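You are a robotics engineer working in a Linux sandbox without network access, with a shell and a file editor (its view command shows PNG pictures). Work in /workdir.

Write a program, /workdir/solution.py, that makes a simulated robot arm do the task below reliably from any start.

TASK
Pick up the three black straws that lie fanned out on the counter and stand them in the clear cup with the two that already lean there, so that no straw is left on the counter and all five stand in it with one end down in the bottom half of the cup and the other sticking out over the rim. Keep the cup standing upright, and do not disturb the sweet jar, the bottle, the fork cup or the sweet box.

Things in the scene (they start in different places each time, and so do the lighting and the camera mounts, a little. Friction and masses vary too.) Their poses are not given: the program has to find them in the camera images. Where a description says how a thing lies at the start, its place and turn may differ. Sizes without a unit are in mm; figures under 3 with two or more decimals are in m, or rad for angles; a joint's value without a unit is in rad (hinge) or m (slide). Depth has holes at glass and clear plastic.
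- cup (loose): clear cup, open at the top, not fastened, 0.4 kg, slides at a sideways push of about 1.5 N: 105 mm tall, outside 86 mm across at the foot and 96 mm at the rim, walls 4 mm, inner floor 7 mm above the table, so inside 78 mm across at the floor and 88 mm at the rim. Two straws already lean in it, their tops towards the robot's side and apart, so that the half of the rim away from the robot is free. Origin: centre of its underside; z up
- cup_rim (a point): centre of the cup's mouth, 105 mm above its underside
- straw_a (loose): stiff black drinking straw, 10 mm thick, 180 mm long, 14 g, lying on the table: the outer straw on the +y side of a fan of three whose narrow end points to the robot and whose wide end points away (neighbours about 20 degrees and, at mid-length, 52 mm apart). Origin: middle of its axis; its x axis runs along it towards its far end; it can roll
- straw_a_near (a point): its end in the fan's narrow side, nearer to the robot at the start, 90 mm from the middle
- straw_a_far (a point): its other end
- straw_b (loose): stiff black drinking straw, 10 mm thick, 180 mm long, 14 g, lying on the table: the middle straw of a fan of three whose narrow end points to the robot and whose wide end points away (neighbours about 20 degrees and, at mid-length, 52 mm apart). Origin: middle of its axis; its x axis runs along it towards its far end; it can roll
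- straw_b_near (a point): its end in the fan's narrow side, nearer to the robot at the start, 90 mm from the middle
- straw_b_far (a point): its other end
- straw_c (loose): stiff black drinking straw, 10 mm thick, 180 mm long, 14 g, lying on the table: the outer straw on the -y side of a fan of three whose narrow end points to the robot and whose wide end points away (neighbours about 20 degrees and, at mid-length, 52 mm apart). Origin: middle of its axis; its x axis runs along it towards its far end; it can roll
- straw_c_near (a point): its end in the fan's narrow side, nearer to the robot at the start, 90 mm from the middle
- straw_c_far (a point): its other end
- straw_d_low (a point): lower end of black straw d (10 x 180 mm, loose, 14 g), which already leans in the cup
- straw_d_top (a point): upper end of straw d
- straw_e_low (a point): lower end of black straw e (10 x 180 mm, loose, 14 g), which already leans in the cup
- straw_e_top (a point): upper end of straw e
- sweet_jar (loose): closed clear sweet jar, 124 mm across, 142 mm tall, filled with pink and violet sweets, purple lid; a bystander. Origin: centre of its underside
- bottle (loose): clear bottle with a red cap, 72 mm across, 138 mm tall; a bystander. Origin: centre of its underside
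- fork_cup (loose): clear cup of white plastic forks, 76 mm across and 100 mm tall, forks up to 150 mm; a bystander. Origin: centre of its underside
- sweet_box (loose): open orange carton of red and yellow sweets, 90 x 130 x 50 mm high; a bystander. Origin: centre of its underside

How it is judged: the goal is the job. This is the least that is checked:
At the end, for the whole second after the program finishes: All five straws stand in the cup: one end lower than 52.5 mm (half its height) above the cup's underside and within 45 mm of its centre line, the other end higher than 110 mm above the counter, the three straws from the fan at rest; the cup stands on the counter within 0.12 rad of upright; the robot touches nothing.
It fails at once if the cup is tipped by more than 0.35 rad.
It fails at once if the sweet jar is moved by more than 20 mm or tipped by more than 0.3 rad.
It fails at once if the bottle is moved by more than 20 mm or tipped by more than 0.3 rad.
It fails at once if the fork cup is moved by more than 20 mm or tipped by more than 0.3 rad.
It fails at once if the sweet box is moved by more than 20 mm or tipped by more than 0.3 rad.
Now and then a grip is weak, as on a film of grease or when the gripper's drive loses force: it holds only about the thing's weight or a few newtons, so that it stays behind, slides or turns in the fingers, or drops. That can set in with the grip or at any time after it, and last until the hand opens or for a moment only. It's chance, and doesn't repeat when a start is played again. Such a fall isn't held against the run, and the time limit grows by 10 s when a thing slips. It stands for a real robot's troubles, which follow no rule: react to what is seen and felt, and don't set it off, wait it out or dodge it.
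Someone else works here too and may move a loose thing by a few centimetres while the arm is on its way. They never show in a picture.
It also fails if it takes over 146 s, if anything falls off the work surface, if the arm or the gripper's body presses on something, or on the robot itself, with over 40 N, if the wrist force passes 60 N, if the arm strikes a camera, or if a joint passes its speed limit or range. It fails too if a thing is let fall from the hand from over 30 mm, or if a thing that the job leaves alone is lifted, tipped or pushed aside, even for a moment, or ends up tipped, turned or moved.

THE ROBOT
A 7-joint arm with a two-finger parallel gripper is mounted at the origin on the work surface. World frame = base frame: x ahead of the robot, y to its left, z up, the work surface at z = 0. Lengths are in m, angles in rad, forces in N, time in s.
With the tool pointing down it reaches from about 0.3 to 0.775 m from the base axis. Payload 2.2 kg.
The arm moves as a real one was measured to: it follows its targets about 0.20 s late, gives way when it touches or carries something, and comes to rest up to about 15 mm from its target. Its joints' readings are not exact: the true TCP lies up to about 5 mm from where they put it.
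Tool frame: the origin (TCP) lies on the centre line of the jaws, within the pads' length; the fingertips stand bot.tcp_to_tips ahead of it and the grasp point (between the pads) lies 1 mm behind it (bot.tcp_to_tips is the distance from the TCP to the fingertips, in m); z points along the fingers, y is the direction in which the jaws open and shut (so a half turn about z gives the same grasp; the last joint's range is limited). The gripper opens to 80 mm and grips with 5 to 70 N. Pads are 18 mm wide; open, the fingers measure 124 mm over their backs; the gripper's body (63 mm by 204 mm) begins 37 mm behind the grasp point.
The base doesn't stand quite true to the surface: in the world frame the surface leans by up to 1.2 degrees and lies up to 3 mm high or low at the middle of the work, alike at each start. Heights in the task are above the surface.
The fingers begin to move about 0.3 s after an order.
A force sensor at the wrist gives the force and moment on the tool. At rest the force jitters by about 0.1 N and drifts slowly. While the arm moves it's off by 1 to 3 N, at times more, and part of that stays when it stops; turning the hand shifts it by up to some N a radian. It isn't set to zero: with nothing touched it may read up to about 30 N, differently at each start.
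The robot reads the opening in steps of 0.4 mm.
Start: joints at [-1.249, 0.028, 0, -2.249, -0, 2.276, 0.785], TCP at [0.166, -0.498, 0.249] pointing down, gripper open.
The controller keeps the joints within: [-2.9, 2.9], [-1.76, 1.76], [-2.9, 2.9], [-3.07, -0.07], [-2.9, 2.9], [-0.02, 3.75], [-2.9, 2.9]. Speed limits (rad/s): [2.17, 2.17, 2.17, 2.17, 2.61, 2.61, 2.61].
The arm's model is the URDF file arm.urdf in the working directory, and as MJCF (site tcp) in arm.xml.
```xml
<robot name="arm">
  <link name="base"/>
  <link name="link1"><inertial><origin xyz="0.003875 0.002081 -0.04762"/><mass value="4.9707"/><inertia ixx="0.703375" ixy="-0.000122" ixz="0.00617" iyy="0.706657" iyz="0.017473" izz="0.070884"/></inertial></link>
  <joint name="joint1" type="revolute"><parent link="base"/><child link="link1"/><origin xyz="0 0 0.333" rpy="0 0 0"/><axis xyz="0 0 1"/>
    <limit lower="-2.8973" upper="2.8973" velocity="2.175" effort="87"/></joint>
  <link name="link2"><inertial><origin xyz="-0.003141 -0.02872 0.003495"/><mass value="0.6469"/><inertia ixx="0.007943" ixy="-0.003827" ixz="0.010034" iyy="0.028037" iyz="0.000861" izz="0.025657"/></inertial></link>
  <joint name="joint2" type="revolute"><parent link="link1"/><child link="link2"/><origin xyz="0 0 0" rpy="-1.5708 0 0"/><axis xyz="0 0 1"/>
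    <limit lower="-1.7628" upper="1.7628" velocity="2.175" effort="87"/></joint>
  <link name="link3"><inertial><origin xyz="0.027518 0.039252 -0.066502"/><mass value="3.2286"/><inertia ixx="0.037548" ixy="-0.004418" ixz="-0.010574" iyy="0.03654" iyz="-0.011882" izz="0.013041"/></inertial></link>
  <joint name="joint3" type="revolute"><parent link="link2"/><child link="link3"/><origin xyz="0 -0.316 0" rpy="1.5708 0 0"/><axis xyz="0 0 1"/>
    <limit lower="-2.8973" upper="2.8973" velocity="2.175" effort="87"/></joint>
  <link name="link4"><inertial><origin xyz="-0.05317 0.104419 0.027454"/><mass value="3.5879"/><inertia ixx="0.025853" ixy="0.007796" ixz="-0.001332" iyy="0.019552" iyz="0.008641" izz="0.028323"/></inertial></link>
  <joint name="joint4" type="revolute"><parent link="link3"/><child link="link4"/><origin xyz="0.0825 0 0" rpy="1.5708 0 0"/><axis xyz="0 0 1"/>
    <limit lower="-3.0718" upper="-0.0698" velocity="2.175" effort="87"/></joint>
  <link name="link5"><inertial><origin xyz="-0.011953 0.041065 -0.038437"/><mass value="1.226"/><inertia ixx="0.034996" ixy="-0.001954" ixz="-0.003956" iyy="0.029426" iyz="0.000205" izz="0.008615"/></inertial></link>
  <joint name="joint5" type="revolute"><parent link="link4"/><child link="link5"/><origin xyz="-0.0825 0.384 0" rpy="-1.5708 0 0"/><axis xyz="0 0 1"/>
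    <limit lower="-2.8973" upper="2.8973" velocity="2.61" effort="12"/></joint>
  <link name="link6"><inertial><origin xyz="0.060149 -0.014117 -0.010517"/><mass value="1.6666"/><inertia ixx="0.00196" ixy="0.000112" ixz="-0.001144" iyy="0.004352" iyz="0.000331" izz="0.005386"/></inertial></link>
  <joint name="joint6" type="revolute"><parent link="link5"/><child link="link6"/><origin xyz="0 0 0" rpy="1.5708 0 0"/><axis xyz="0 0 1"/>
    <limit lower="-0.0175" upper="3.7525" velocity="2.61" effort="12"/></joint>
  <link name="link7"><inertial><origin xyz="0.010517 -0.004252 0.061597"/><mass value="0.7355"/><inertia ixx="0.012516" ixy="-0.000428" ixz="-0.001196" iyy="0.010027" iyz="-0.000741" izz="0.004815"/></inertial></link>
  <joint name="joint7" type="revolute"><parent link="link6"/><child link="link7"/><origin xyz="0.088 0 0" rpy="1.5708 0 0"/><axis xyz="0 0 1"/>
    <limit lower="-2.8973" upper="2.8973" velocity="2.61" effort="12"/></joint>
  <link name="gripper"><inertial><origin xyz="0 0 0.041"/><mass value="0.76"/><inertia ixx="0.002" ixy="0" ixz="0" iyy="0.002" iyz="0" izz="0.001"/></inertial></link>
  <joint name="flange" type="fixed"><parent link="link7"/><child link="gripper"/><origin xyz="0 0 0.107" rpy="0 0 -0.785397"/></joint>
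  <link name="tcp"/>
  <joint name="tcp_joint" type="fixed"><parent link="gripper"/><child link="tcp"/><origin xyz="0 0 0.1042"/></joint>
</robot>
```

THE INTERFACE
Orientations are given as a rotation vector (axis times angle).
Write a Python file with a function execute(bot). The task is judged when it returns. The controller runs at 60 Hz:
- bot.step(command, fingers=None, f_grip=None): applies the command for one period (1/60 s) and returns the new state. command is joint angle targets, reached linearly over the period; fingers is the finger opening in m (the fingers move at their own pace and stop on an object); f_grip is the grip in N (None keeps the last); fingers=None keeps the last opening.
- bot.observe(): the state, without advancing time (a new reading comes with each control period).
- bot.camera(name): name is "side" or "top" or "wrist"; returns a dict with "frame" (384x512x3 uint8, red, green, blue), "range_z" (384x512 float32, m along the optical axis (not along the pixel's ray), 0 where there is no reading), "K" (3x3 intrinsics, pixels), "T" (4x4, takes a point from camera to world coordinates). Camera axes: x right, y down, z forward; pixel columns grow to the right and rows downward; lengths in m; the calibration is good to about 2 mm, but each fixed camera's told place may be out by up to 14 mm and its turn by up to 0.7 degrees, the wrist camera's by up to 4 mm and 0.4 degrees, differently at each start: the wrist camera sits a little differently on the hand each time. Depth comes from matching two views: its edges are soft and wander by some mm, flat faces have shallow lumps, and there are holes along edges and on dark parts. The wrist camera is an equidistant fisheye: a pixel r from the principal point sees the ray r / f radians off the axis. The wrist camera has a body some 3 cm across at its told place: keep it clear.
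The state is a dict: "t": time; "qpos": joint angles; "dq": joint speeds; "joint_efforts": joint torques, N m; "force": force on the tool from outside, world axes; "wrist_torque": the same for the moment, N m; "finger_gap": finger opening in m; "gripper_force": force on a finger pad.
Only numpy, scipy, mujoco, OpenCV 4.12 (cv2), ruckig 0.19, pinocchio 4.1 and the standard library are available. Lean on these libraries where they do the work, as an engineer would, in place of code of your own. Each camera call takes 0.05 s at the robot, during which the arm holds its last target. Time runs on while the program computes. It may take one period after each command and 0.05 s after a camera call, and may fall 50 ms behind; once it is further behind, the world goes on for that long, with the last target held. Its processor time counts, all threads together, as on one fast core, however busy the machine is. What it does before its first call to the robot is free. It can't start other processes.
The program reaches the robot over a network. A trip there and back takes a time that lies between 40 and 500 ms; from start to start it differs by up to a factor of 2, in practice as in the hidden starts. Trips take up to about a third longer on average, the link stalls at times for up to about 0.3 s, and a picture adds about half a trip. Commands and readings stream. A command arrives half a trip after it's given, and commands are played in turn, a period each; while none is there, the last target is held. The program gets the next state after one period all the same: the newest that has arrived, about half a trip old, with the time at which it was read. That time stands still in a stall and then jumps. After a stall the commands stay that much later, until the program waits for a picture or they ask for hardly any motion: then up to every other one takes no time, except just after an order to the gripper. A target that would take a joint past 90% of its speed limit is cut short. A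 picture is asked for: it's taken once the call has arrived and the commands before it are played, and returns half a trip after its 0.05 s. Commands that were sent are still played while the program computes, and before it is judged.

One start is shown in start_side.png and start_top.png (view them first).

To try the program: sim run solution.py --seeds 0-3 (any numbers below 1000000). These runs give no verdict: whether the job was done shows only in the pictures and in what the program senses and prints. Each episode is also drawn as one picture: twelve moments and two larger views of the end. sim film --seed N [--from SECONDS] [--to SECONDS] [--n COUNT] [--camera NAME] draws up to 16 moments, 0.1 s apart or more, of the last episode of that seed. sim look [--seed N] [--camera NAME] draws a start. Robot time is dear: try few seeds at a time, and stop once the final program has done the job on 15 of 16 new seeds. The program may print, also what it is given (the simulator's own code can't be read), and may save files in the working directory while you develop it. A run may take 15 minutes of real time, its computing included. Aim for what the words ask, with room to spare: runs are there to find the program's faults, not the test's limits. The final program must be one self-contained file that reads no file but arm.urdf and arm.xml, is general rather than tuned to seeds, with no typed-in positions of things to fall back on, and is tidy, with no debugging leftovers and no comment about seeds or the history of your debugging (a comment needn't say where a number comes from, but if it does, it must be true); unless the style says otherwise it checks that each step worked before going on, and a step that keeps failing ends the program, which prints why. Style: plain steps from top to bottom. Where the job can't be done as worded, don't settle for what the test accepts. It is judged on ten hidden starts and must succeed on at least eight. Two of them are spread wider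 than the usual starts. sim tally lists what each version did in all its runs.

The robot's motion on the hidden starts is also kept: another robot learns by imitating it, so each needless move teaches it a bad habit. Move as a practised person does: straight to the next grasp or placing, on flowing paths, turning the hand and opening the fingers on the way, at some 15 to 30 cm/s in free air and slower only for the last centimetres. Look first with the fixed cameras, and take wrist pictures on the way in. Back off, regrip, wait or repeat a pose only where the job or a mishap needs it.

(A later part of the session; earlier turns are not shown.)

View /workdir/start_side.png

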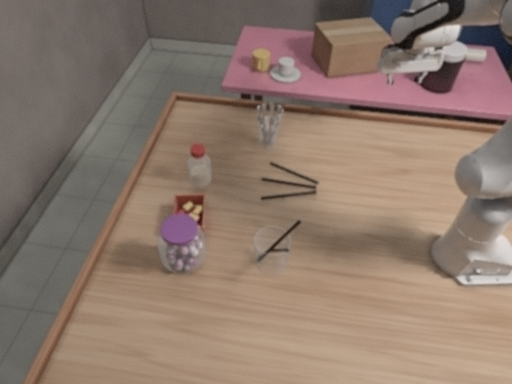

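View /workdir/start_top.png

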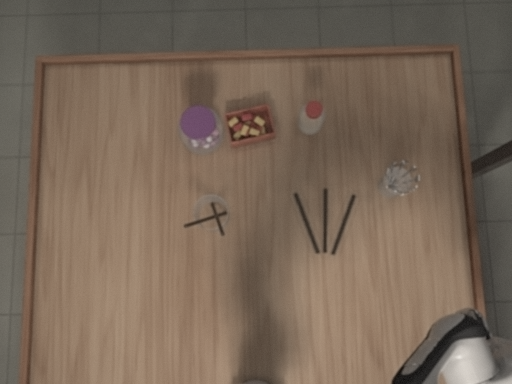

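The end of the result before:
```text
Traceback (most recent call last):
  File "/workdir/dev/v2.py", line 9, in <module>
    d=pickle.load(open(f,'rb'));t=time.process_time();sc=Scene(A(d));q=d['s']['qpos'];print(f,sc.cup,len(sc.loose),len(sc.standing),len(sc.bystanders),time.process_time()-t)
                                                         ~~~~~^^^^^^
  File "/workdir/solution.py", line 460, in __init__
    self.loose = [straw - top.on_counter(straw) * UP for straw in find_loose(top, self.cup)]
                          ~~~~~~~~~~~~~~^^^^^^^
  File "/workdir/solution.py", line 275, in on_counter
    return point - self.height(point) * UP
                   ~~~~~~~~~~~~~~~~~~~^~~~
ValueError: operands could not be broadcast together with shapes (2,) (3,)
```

```bash
cd /workdir; sed -i 's/return point - self.height(point) \* UP/return point - self.height(point)[..., None] * UP/' solution.py; OMP_NUM_THREADS=1 python dev/v2.py
```

```text
data/g1799217042751.pkl [ 0.629 -0.121  0.   ] 3 2 900 0.6554845810000001
  grasp [0.574 0.286 0.011] pitch 31 far 1 gap 0.038 op 0.036 [ 0.417  0.895  0.022 -1.196  0.077  1.557 -2.193] 
     ins bearing 117 tilt 38 lean 22 room 0.009 hand 0.022 by 0.035 [ 0.136  0.528 -0.315 -1.904 -0.884  2.636 -0.717] t 0.04 0.02 0.18
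  grasp [0.573 0.203 0.01 ] pitch 14 far 1 gap 0.041 op 0.036 [ 0.276  0.638  0.021 -1.668  0.104  2.075 -1.988] 
     ins bearing 165 tilt 51 lean 25 room 0.006 hand 0.028 by 0.048 [ 0.203  0.636 -0.419 -2.15  -0.133  3.632 -1.967] t 0.02 0.01 0.12
  grasp [0.413 0.199 0.01 ] pitch 31 far 0 gap 0.239 op 0.036 [ 1.994  0.431 -1.325 -2.72  -0.745  3.008  2.719] 
     ins bearing -90 tilt 42 lean 18 room 0.008 hand 0.023 by 0.042 [-0.439  0.539  0.119 -1.78   0.684  1.943  1.648] t 0.02 0.03 0.17
data/g1799217045340.pkl [ 0.433 -0.296  0.   ] 3 2 912 0.17783008500000008
  grasp [0.551 0.084 0.012] pitch 30 far 1 gap 0.069 op 0.036 [-0.08   0.66   0.069 -1.673  0.313  1.901 -1.811] 
     ins bearing 85 tilt 43 lean 19 room 0.010 hand 0.027 by 0.108 [-0.353  0.239 -0.126 -2.283 -1.204  2.437 -0.345] t 0.03 0.02 0.20
  grasp [0.61  0.221 0.013] pitch 20 far 1 gap 0.028 op 0.036 [ 0.269  0.886  0.027 -1.224  0.111  1.775 -2.017] 
     ins bearing -76 tilt 49 lean 19 room 0.007 hand 0.019 by 0.091 [-0.749  0.463 -0.028 -1.889  0.419  1.571  1.112] t 0.02 0.02 0.13
  grasp [0.456 0.206 0.013] pitch 22 far 0 gap 0.225 op 0.036 [ 1.231  0.211 -0.741 -2.575 -0.749  2.906  2.422] 
     ins bearing -178 tilt 47 lean 21 room 0.006 hand 0.018 by 0.127 [ 1.338 -0.659 -2.105 -2.547 -0.483  3.427 -2.827] t 0.02 0.02 0.26
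data/g1799217045511.pkl [0.465 0.228 0.   ] 3 3 933 0.13125195000000023
  grasp [ 0.568 -0.221  0.012] pitch 30 far 1 gap 0.038 op 0.036 [-0.244  0.918 -0.02  -1.199 -0.208  1.637 -2.75 ] 
     ins bearing 117 tilt 45 lean 15 room 0.009 hand 0.021 by 0.115 [ 0.593  0.313  0.065 -2.144 -0.93   2.04  -0.075] t 0.04 0.02 0.19
  grasp [ 0.422 -0.302  0.011] pitch 22 far 0 gap 0.121 op 0.036 [-0.963  0.205  0.318 -2.692  0.039  3.264  0.587] 
     ins bearing -47 tilt 53 lean 16 room 0.008 hand 0.016 by 0.125 [ 0.266  0.327 -0.067 -2.147  0.792  1.778  1.243] t 0.03 0.02 0.19
  grasp [ 0.43  -0.278  0.014] pitch 29 far 0 gap 0.139 op 0.036 [-1.759  0.411  1.045 -2.755  0.155  3.39  -0.054] 
     ins bearing -149 tilt 37 lean 23 room 0.006 hand 0.022 by 0.118 [ 0.107  0.288  0.448 -2.54   0.309  3.462 -2.692] t 0.02 0.01 0.22
Traceback (most recent call last):
  File "/workdir/dev/v2.py", line 18, in <module>
    q=straight(q,p-.06*R[:,2]+.03*UP,R)[-1]
      ~~~~~~~~~~~~~~~~~~~~~~~~~~~~~~~~~^^^^
TypeError: 'NoneType' object is not subscriptable
```

```bash
cd /workdir; python - <<'E'
s=open('solution.py').read()
s=s.replace('''def postures(''','''def awkwardness(q):
    """Cost of an elbow swung out to the side and of joints near their limits."""
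    slack = np.minimum(q - MODEL.lowerPositionLimit, MODEL.upperPositionLimit - q)
    return 4 * q[2] ** 2 + np.sum(shortfall(slack, 0.25, 0.15))


def postures(''')
sf='''def shortfall(value, wanted, scale):
    return (np.maximum(wanted - value, 0) / scale) ** 2


'''
s=s.replace(sf,'').replace('def points_along',sf+'def points_along')
s=s.replace("+ q[2] ** 2\n","+ awkwardness(way_out[-1])\n")
s=s.replace('''total = cost + 0.8 * (effort(q_now, start) + effort(start, end)) + shortfall(gap, 0.035, 0.008)''','''total = (cost + 0.8 * (effort(q_now, start) + effort(start, end)) + awkwardness(end)
                         + shortfall(gap, 0.035, 0.008))''')
s=s.replace("if cost > best_cost - 0.4:","if cost > best_cost - 1:")
open('solution.py','w').write(s)
E
OMP_NUM_THREADS=1 python dev/v2.py
```

```text
data/g1799217042751.pkl [ 0.629 -0.121  0.   ] 3 2 900 0.298234538
  grasp [0.574 0.286 0.011] pitch 31 far 1 gap 0.038 op 0.036 [ 0.417  0.895  0.022 -1.196  0.077  1.557 -2.193] 
     ins bearing 117 tilt 38 lean 22 room 0.009 hand 0.022 by 0.035 [ 0.136  0.528 -0.315 -1.904 -0.884  2.636 -0.717] t 0.04 0.02 0.18
  grasp [0.573 0.203 0.01 ] pitch 14 far 1 gap 0.041 op 0.036 [ 0.276  0.638  0.021 -1.668  0.104  2.075 -1.988] 
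     ins bearing 165 tilt 51 lean 25 room 0.006 hand 0.028 by 0.048 [ 0.203  0.636 -0.419 -2.15  -0.133  3.632 -1.967] t 0.02 0.01 0.11
  grasp [0.543 0.134 0.012] pitch 13 far 1 gap 0.043 op 0.036 [ 0.148  0.463  0.036 -1.967  0.149  2.248 -1.813] 
     ins bearing -59 tilt 57 lean 19 room 0.008 hand 0.019 by 0.045 [-0.436  0.876  0.107 -1.251  0.512  1.311  1.456] t 0.02 0.03 0.13
data/g1799217045340.pkl [ 0.433 -0.296  0.   ] 3 2 912 0.14562991600000008
  grasp [0.551 0.084 0.012] pitch 30 far 1 gap 0.069 op 0.036 [-0.08   0.66   0.069 -1.673  0.313  1.901 -1.811] 
     ins bearing 85 tilt 43 lean 19 room 0.010 hand 0.027 by 0.108 [-0.353  0.239 -0.126 -2.283 -1.204  2.437 -0.345] t 0.03 0.02 0.14
  grasp [0.61  0.221 0.013] pitch 20 far 1 gap 0.028 op 0.036 [ 0.269  0.886  0.027 -1.224  0.111  1.775 -2.017] 
     ins bearing -76 tilt 49 lean 19 room 0.007 hand 0.019 by 0.091 [-0.749  0.463 -0.028 -1.889  0.419  1.571  1.112] t 0.02 0.02 0.13
  grasp [0.59  0.149 0.012] pitch 14 far 1 gap 0.040 op 0.036 [ 0.162  0.616  0.028 -1.705  0.14   2.11  -1.851] 
     ins bearing 100 tilt 60 lean 26 room 0.005 hand 0.021 by 0.127 [-0.285  0.293 -0.087 -2.306 -1.721  2.305 -0.228] t 0.02 0.02 0.14
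data/g1799217045511.pkl [0.465 0.228 0.   ] 3 3 933 0.1254272460000001
  grasp [ 0.568 -0.221  0.012] pitch 30 far 1 gap 0.038 op 0.036 [-0.244  0.918 -0.02  -1.199 -0.208  1.637 -2.75 ] 
     ins bearing 117 tilt 45 lean 15 room 0.009 hand 0.021 by 0.115 [ 0.593  0.313  0.065 -2.144 -0.93   2.04  -0.075] t 0.05 0.02 0.20
  grasp [ 0.422 -0.302  0.011] pitch 22 far 0 gap 0.121 op 0.036 [-0.838  0.247  0.218 -2.565  0.091  3.186  0.562] 
     ins bearing -47 tilt 53 lean 16 room 0.008 hand 0.016 by 0.125 [ 0.266  0.327 -0.067 -2.147  0.792  1.778  1.243] t 0.05 0.02 0.16
  grasp [ 0.43  -0.278  0.012] pitch 13 far 0 gap 0.119 op 0.036 [-0.879  0.179  0.289 -2.568  0.266  2.946  0.077] 
     ins bearing -163 tilt 50 lean 27 room 0.006 hand 0.021 by 0.110 [ 0.29   0.26   0.128 -2.249 -2.703  2.883  0.547] t 0.02 0.01 0.21
data/g1799217045620.pkl [0.597 0.258 0.   ] 3 2 989 0.16203737500000015
  grasp [0.634 0.022 0.016] pitch 29 far 1 gap 0.044 op 0.036 [ 0.069  1.122 -0.011 -0.803 -0.045  1.431 -2.466] 
     ins bearing 49 tilt 45 lean 16 room 0.008 hand 0.024 by 0.086 [ 0.547  0.933 -0.036 -1.047 -0.216  1.232  0.58 ] t 0.05 0.02 0.22
Traceback (most recent call last):
  File "/workdir/dev/v2.py", line 18, in <module>
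    q=straight(q,p-.06*R[:,2]+.03*UP,R)[-1]
      ~~~~~~~~~~~~~~~~~~~~~~~~~~~~~~~~~^^^^
TypeError: 'NoneType' object is not subscriptable
```

```bash
cd /workdir; python - <<'E'
s=open('solution.py').read()
s=s.replace('''swung out to the side and of joints near''','''swung out or stretched, and of joints near''')
s=s.replace("return 4 * q[2] ** 2 + np.sum","return 4 * q[2] ** 2 + shortfall(-q[3], 1.2, 0.4) + np.sum")
s=s.replace('''+ awkwardness(end)
                         + shortfall(gap''','''
                         + max(awkwardness(end), awkwardness(legs[0][-1])) + shortfall(gap''').replace("effort(start, end)) \n","effort(start, end))\n")
open('solution.py','w').write(s)
E
cat > dev/wrap.py <<'E'


# ---- development wrapper
import pickle as _pk, time as _tm, traceback as _tb
np.set_printoptions(precision=3,suppress=True,linewidth=200)
_L=dict(log=[],shots=[],ev=[])
class _Bot:
    def __init__(s,b): s.b=b; s.tcp_to_tips=b.tcp_to_tips
    def observe(s): return s.b.observe()
    def step(s,c,f=None,g=None):
        st=s.b.step(c,f,g); _L['log'].append((c,st,_L['arm'].q if 'arm' in _L else c,f)); return st
    def camera(s,n):
        r=s.b.camera(n); _L['shots'].append((n,r,s.b.observe(),_L.get('in'))); return r
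def _trace(name):
    f=globals()[name]
    def g(arm,scene,*a,**k):
        _L['arm']=arm;_L['in']=name
        try: r=f(arm,scene,*a,**k)
        except Mishap as e:
            print('%5.1f %s MISHAP %s'%(arm.state['t'],name,e));raise
        p,R=arm.pose();x=''
        if name=='approach_straw': x='pitch %.0f far %d pos %s op %s loose %d off %s mount %s'%(np.degrees(np.arccos(-r[0].rot[2,2])),r[0].rot[0,0]<0,r[0].pos,r[0].opening,len(scene.loose),scene.offset,(scene.mount*1000).round(1))
        if name=='pinch': x='err %s gap %.4f f %.0f held %s'%(((p-a[0].pos)*1000).round(1),arm.gap,arm.state['gripper_force'],r.ravel())
        if name=='look_into_cup': x='cup %s n %d held %s'%(scene.cup,len(scene.standing),r.ravel())
        if name=='insert':
            h=p+a[0]@R.T;d=unit(h[1]-h[0]);pr,Rr=forward(arm.q)
            x='bearing %.0f tilt %.0f lean %.0f tip %s tiperr %s room %.3f hand %.3f q %s'%(np.degrees(np.arctan2(-R[1,2],-R[0,2])),np.degrees(np.arccos(-R[2,2])),np.degrees(np.arccos(-d[2])),h[1]-scene.cup,((h[1]-pr-Rr@a[0][1])*1000).round(1),line_distance(points_along(scene.standing[:-1]),h[1][None],d[None]).min()-.01,hand_clearance(p,R,points_along(scene.standing[:-1]),.03)-.005,arm.q.round(1))
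        if x: print('%5.1f %s %s'%(arm.state['t'],name[:8],x))
        _L['ev'].append((name,arm.state['t'],len(_L['shots']),scene.cup.copy(),list(scene.standing),list(scene.loose)))
        return r
    globals()[name]=g
for _n in('approach_straw','pinch','carry','look_into_cup','insert'):_trace(_n)
_ex=execute
def execute(bot):
    try:_ex(_Bot(bot))
    except Exception: print(_tb.format_exc())
    _L.pop('arm',0);fn='data/r%d.pkl'%(_tm.time_ns()//1000000%10**8);_pk.dump(_L,open(fn,'wb'));print(fn)
E
cat > dev/run.sh <<'E'
cd /workdir; cat solution.py dev/wrap.py > dev/dbg.py; sim run dev/dbg.py --seeds $1
E
sh dev/run.sh 0-1
```

```text
seed 0: ran (55.07 s, 1.91 s of it while the program computed)
  peaks (forces smoothed over 0.04 s; joint_speed as a share of its limit): {'wrist_N': 6.37, 'joint_speed': 0.66}
  printed:
      5.9 approach pitch 29 far 1 pos [0.567 0.281 0.008] op 0.036 loose 3 off [-0.003 -0.004 -0.004] mount [-2.   1.2 -2.7]
      9.1 pinch err [0.6 0.  0.6] gap 0.0089 f 30 held [-0.018  0.    -0.002  0.139  0.     0.088]
     12.8 look_int cup [ 0.63  -0.126 -0.003] n 2 held [-0.018  0.    -0.002  0.139  0.     0.086]
     17.8 insert bearing 164 tilt 40 lean 21 tip [-0.01   0.02   0.013] tiperr [1.6 1.6 1.8] room 0.012 hand 0.028 q [ 0.1  0.5 -0.3 -2.1 -0.5  3.3 -1.8]
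     21.1 approach pitch 13 far 1 pos [0.568 0.2   0.006] op 0.036 loose 2 off [-0.003 -0.004 -0.004] mount [-2.1  2.  -2.4]
     24.2 pinch err [-0.7 -1.   1.1] gap 0.0093 f 31 held [-0.018  0.     0.002  0.156  0.     0.045]
     28.8 look_int cup [ 0.631 -0.128 -0.005] n 3 held [-0.019  0.     0.002  0.156  0.     0.044]
     33.8 insert bearing -134 tilt 66 lean 11 tip [0.007 0.011 0.011] tiperr [ 0.9 -1.3 -0.3] room 0.008 hand 0.013 q [-0.5  0.6  0.2 -1.9  1.5  2.2  1.6]
     38.5 approach pitch 13 far 1 pos [0.541 0.13  0.007] op 0.036 loose 1 off [-0.003 -0.004 -0.004] mount [-1.6  2.2 -1.6]
     41.5 pinch err [0.9 1.8 0. ] gap 0.0093 f 30 held [-0.018 -0.     0.001  0.157 -0.     0.043]
     44.6 look_int cup [ 0.627 -0.127 -0.001] n 4 held [-0.018  0.     0.001  0.157 -0.     0.043]
     50.2 insert bearing 165 tilt 62 lean 15 tip [-0.006  0.024  0.012] tiperr [-0.4 -0.1  0.8] room 0.008 hand 0.010 q [-0.5  0.5  0.4 -2.  -2.8  2.7  0.4]
    5
    0
    data/r18314804.pkl
seed 1: ran (56.25 s, 2.01 s of it while the program computed)
  peaks (forces smoothed over 0.04 s; joint_speed as a share of its limit): {'wrist_N': 5.9, 'joint_speed': 0.66}
  printed:
      4.7 approach pitch 29 far 1 pos [ 0.651 -0.001  0.007] op 0.036 loose 3 off [ 0.015 -0.025 -0.005] mount [-0.9 -4.3 -0.2]
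      8.3 pinch err [ 1.5 -1.9 -0.4] gap 0.0093 f 30 held [-0.017  0.    -0.003  0.14   0.     0.086]
     11.6 look_int cup [0.619 0.238 0.001] n 2 held [-0.017  0.    -0.002  0.14   0.     0.086]
     16.3 insert bearing 151 tilt 48 lean 13 tip [-0.018  0.019  0.013] tiperr [0.3 0.8 1.5] room 0.009 hand 0.020 q [ 0.6  0.5 -0.2 -2.  -1.3  2.5 -0.3]
     19.8 approach pitch 21 far 1 pos [ 0.656 -0.084  0.004] op 0.036 loose 2 off [ 0.015 -0.025 -0.005] mount [-1.8 -1.3 -1.6]
     23.2 pinch err [ 0.8 -1.3  1. ] gap 0.0093 f 30 held [-0.017  0.     0.     0.15   0.     0.067]
     28.9 look_int cup [ 0.619  0.233 -0.003] n 3 held [-0.017  0.     0.     0.15   0.     0.066]
     34.0 insert bearing -122 tilt 52 lean 18 tip [-0.024 -0.006  0.011] tiperr [ 0.4  0.4 -0.4] room 0.008 hand 0.017 q [ 0.1  0.5  0.3 -2.   1.8  2.8  1.5]
     38.1 approach pitch 13 far 1 pos [ 0.631 -0.165  0.004] op 0.036 loose 1 off [ 0.015 -0.025 -0.005] mount [-0.2  1.8 -0.1]
     41.1 pinch err [0.7 1.4 0.1] gap 0.0093 f 31 held [-0.018 -0.     0.001  0.157 -0.     0.043]
     46.5 look_int cup [ 0.622  0.23  -0.001] n 4 held [-0.018 -0.     0.     0.157  0.     0.042]
     51.4 insert bearing -121 tilt 55 lean 22 tip [-0.024 -0.006  0.011] tiperr [0.3 0.2 0.2] room 0.005 hand 0.015 q [ 0.8  0.5 -0.5 -2.   1.9  2.4  1.6]
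    4
    0
    data/r18315019.pkl
seed 0 drawn, picture: /workdir/pics/film_13_0.png
seed 1 drawn, picture: /workdir/pics/film_13_1.png
2 run
```

```bash
cd /workdir; cat > dev/s.py <<'E'
import sys; sys.path.insert(0,'.');sys.path.insert(0,'dev')
from v import *
L=pickle.load(open(sys.argv[1],'rb'));ims=[]
sel=[int(a) for a in sys.argv[2:]]
for i,(n,s,st,w) in enumerate(L['shots']):
    if sel and i not in sel or not sel and i==0: continue
    ev=[e for e in L['ev'] if e[2]>i];ev=ev[0] if ev else L['ev'][-1]
    v=View(s,n=='wrist');im=draw(s,v,find_standing(v,ev[3]) if w!='approach_straw' else ev[5],ev[3] if w!='approach_straw' else None,1 if len(sel)!=1 else 3)
    cv2.putText(im,'%d %s %.1f'%(i,w,st['t']),(5,15),0,.5,(0,255,255));ims.append(im)
while len(ims)%3 and len(ims)>1:ims.append(ims[0]*0)
cv2.imwrite('dev/d.png',np.vstack([np.hstack(ims[i:i+3]) for i in range(0,len(ims),3)]))
E
python dev/s.py data/r18315019.pkl
```

View /workdir/dev/d.png

View /workdir/pics/film_13_1.png

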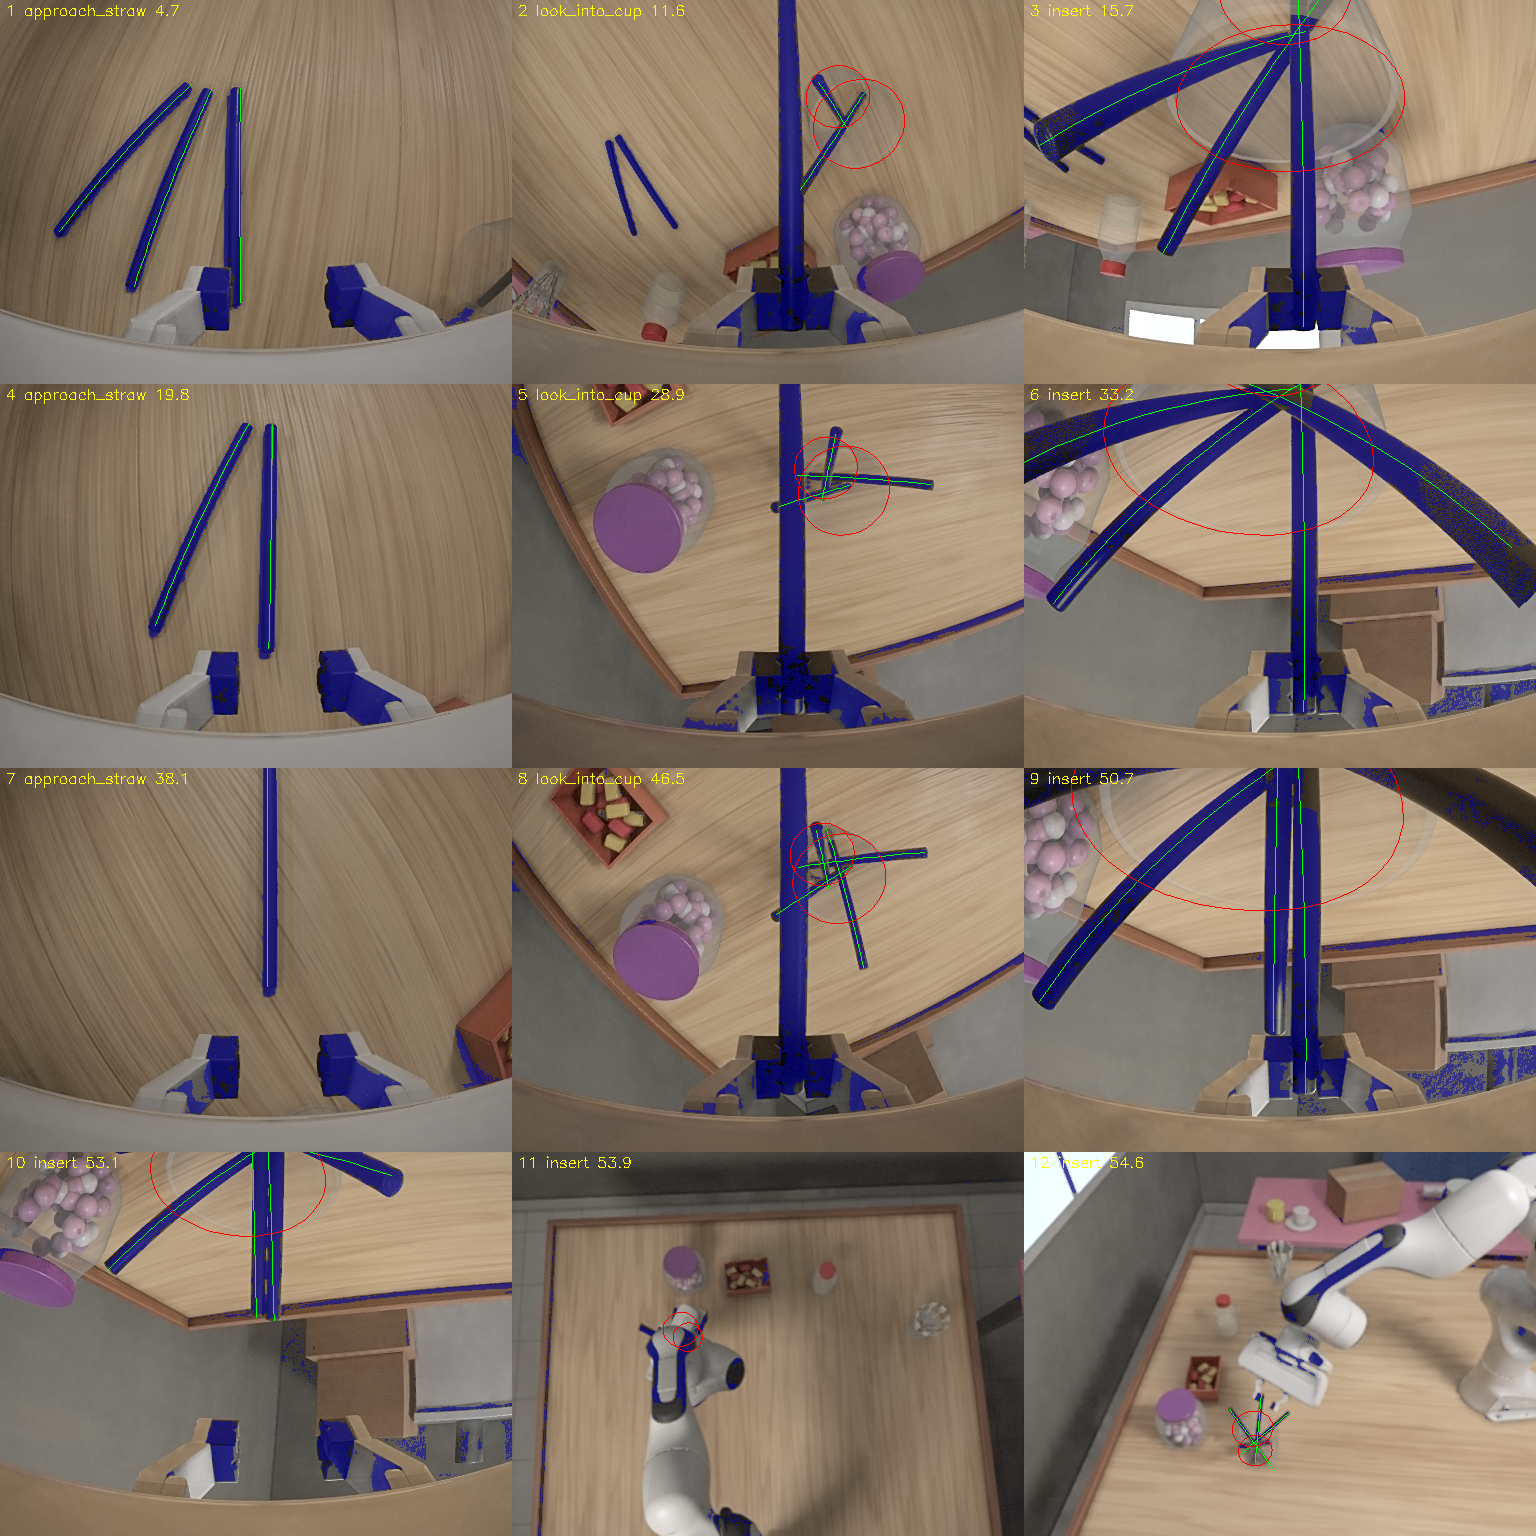

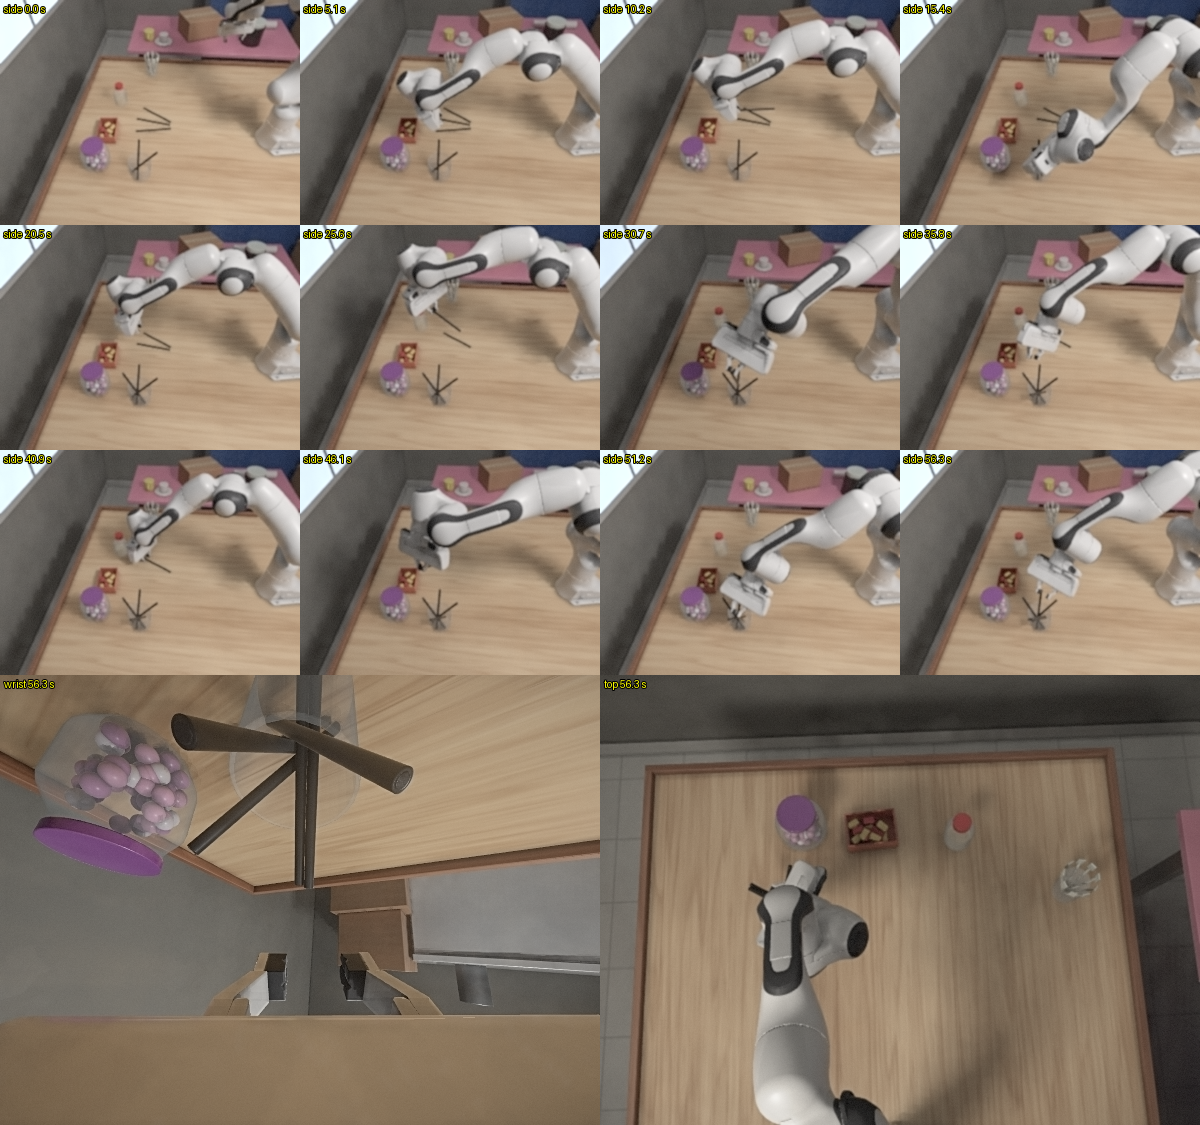

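```bash
cd /workdir; cat > dev/a.py <<'E'
import sys; sys.path.insert(0,'.');sys.path.insert(0,'dev')
from v import *
from plot import *
d=pickle.load(open(sorted(glob.glob('data/g*'))[0],'rb'));p,R=forward(d['s']['qpos']);T=np.eye(4);T[:3,:3]=R;T[:3,3]=p;X=np.linalg.inv(d['wrist']['T'])@T
for f in sys.argv[1:]:
  L=pickle.load(open(f,'rb'));t=np.array([l[1]['t'] for l in L['log']])
  for i,(n,s,st,w) in enumerate(L['shots']):
    if n!='wrist':continue
    Tt=s['T']@X;p,R=forward(st['qpos']);v=View(s,True);k=np.searchsorted(t,st['t'])
    ev=[e for e in L['ev'] if e[2]>i];ev=ev[0] if ev else L['ev'][-1]
    print(i,w[:8],'T-state',((Tt[:3,3]-p)*1000).round(1),(pin.log3(Tt[:3,:3]@R.T)*1000).round(1),'dq %.3f'%np.abs(st['dq']).max(),'plane',v.plane,end=' ')
    if w=='approach_straw':print('mount',mount_error((v.points[v.valid]-Tt[:3,3])@Tt[:3,:3],st['finger_gap'])*1000)
    else: print('cup',find_cup(v,ev[3],.03))
  c=np.array([l[2] for l in L['log']]);q=np.array([l[1]['qpos'] for l in L['log']]);P=np.array([forward(a)[0] for a in q]);C=np.array([forward(a)[0] for a in c]);F=np.array([l[1]['force'] for l in L['log']])
  n=np.arange(len(t))/60;k=min(range(50),key=lambda k:np.abs(P[50:]-C[50-k:len(C)-k]).mean());print('delay',k)
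  dq=np.array([l[1]['dq'] for l in L['log']]);sp=[np.linalg.norm(jacobian(a)[:3]@b) for a,b in zip(q,dq)]
  cv2.imwrite('dev/d.png',np.vstack([panel(t,list((P-np.roll(C,k,0)).T*1000),(-10,10),'err'),panel(t,[np.array(sp),P[:,2]],(0,.4),'speed z'),panel(t,list((F-F[0]).T),(-12,12),'F'),panel(t,[np.array([l[1]['finger_gap'] for l in L['log']])*1000,np.array([l[1]['gripper_force'] for l in L['log']])],(0,40)),panel(t,list(q[:,[0,4,5,6]].T),(-3.6,3.6),'q1 5 6 7')]))
E
python dev/a.py data/r18314804.pkl data/r18315019.pkl
```

View /workdir/dev/d.png

```text
1 approach T-state [ 1.5 -0.7  1. ] [ 1.2 -2.6 -2. ] dq 0.007 plane [ 0.0224 -0.0074 -0.0119] mount [-1.4393  2.2497 -1.2603]
2 look_int T-state [ 0.1  0.9 -0.1] [0.3 0.1 1.4] dq 0.003 plane [ 0.0104 -0.0067 -0.0068] cup [ 0.6319 -0.1263  0.0006]
3 insert T-state [0.1 0.  0.1] [-0.  -0.1  0. ] dq 0.001 plane [ 0.0112  0.0032 -0.0074] cup [ 0.6257 -0.1181 -0.0008]
4 approach T-state [ 1.1 -0.3  0.9] [ 0.5 -2.1 -0.8] dq 0.007 plane [ 0.0172 -0.0091 -0.0099] mount [-1.3736  2.144  -1.2269]
5 look_int T-state [-0.   0.5 -0.2] [-0.9  0.6  1.1] dq 0.006 plane [ 0.0133 -0.0024 -0.0105] cup [ 0.6291 -0.1275 -0.0018]
6 insert T-state [0.1 0.3 0.1] [-0.4 -0.1  1. ] dq 0.001 plane [ 0.0012  0.0015 -0.0058] cup None
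7 approach T-state [ 0.3 -0.2  0.3] [-0.4 -0.4  0.2] dq 0.002 plane [ 0.0133 -0.0077 -0.0079] mount [-1.4073  2.1986 -1.2324]
8 look_int T-state [ 0.   0.1 -0. ] [-0.   0.   0.1] dq 0.001 plane [ 0.0076 -0.0049 -0.0049] cup [ 0.6298 -0.1279  0.0005]
9 insert T-state [-0. -0.  0.] [ 0.3 -0.1 -0.4] dq 0.001 plane [ 0.0009  0.0106 -0.0037] cup None
10 insert T-state [0.1 0.2 0. ] [-0.3 -0.1  0.7] dq 0.001 plane [ 0.0044  0.0093 -0.0064] cup None
delay 28
1 approach T-state [ 0.2 -2.7  0.2] [ 0.1 -0.4 -4.2] dq 0.019 plane [ 0.0176 -0.0083 -0.0154] mount [-1.3156 -1.6924 -0.1358]
2 look_int T-state [-0.  -0.1 -0.1] [ 2.1  0.9 -2.2] dq 0.003 plane [ 0.0176  0.0024 -0.0103] cup [0.6175 0.234  0.0011]
3 insert T-state [ 0.  -0.1  0. ] [ 0.2 -0.  -0.4] dq 0.001 plane [ 0.0111  0.0096 -0.0096] cup [ 0.6109  0.2389 -0.0005]
4 approach T-state [1.1 0.3 1.2] [-1.4 -2.5  1.7] dq 0.008 plane [ 0.0138 -0.0102 -0.0149] mount [-1.233  -1.7934 -0.1473]
5 look_int T-state [ 0.4 -1.4 -0.4] [-0.1  0.9 -2. ] dq 0.003 plane [ 0.0175  0.0014 -0.0126] cup [ 0.6202  0.2342 -0.0014]
6 insert T-state [0.  0.1 0.1] [-0.  -0.3  0.3] dq 0.001 plane [ 0.003   0.0023 -0.0038] cup None
7 approach T-state [1.  3.5 0.2] [-0.  -0.3  5.4] dq 0.009 plane [ 0.0104 -0.0106 -0.0139] mount [-1.2011 -1.7701 -0.1396]
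8 look_int T-state [ 0.1 -1.4 -0.2] [ 0.2  1.7 -1.7] dq 0.003 plane [ 0.0178 -0.0063 -0.0101] cup [ 0.6202  0.231  -0.0005]
9 insert T-state [0. 0. 0.] [-0.3 -0.2  0.3] dq 0.003 plane [ 0.0035  0.0009 -0.0044] cup [ 0.6048  0.2251 -0.0021]
10 insert T-state [ 0.4 -0.1  0.4] [ 0.3 -0.7 -0.3] dq 0.001 plane [ 0.0031 -0.0013 -0.0033] cup None
delay 29
```

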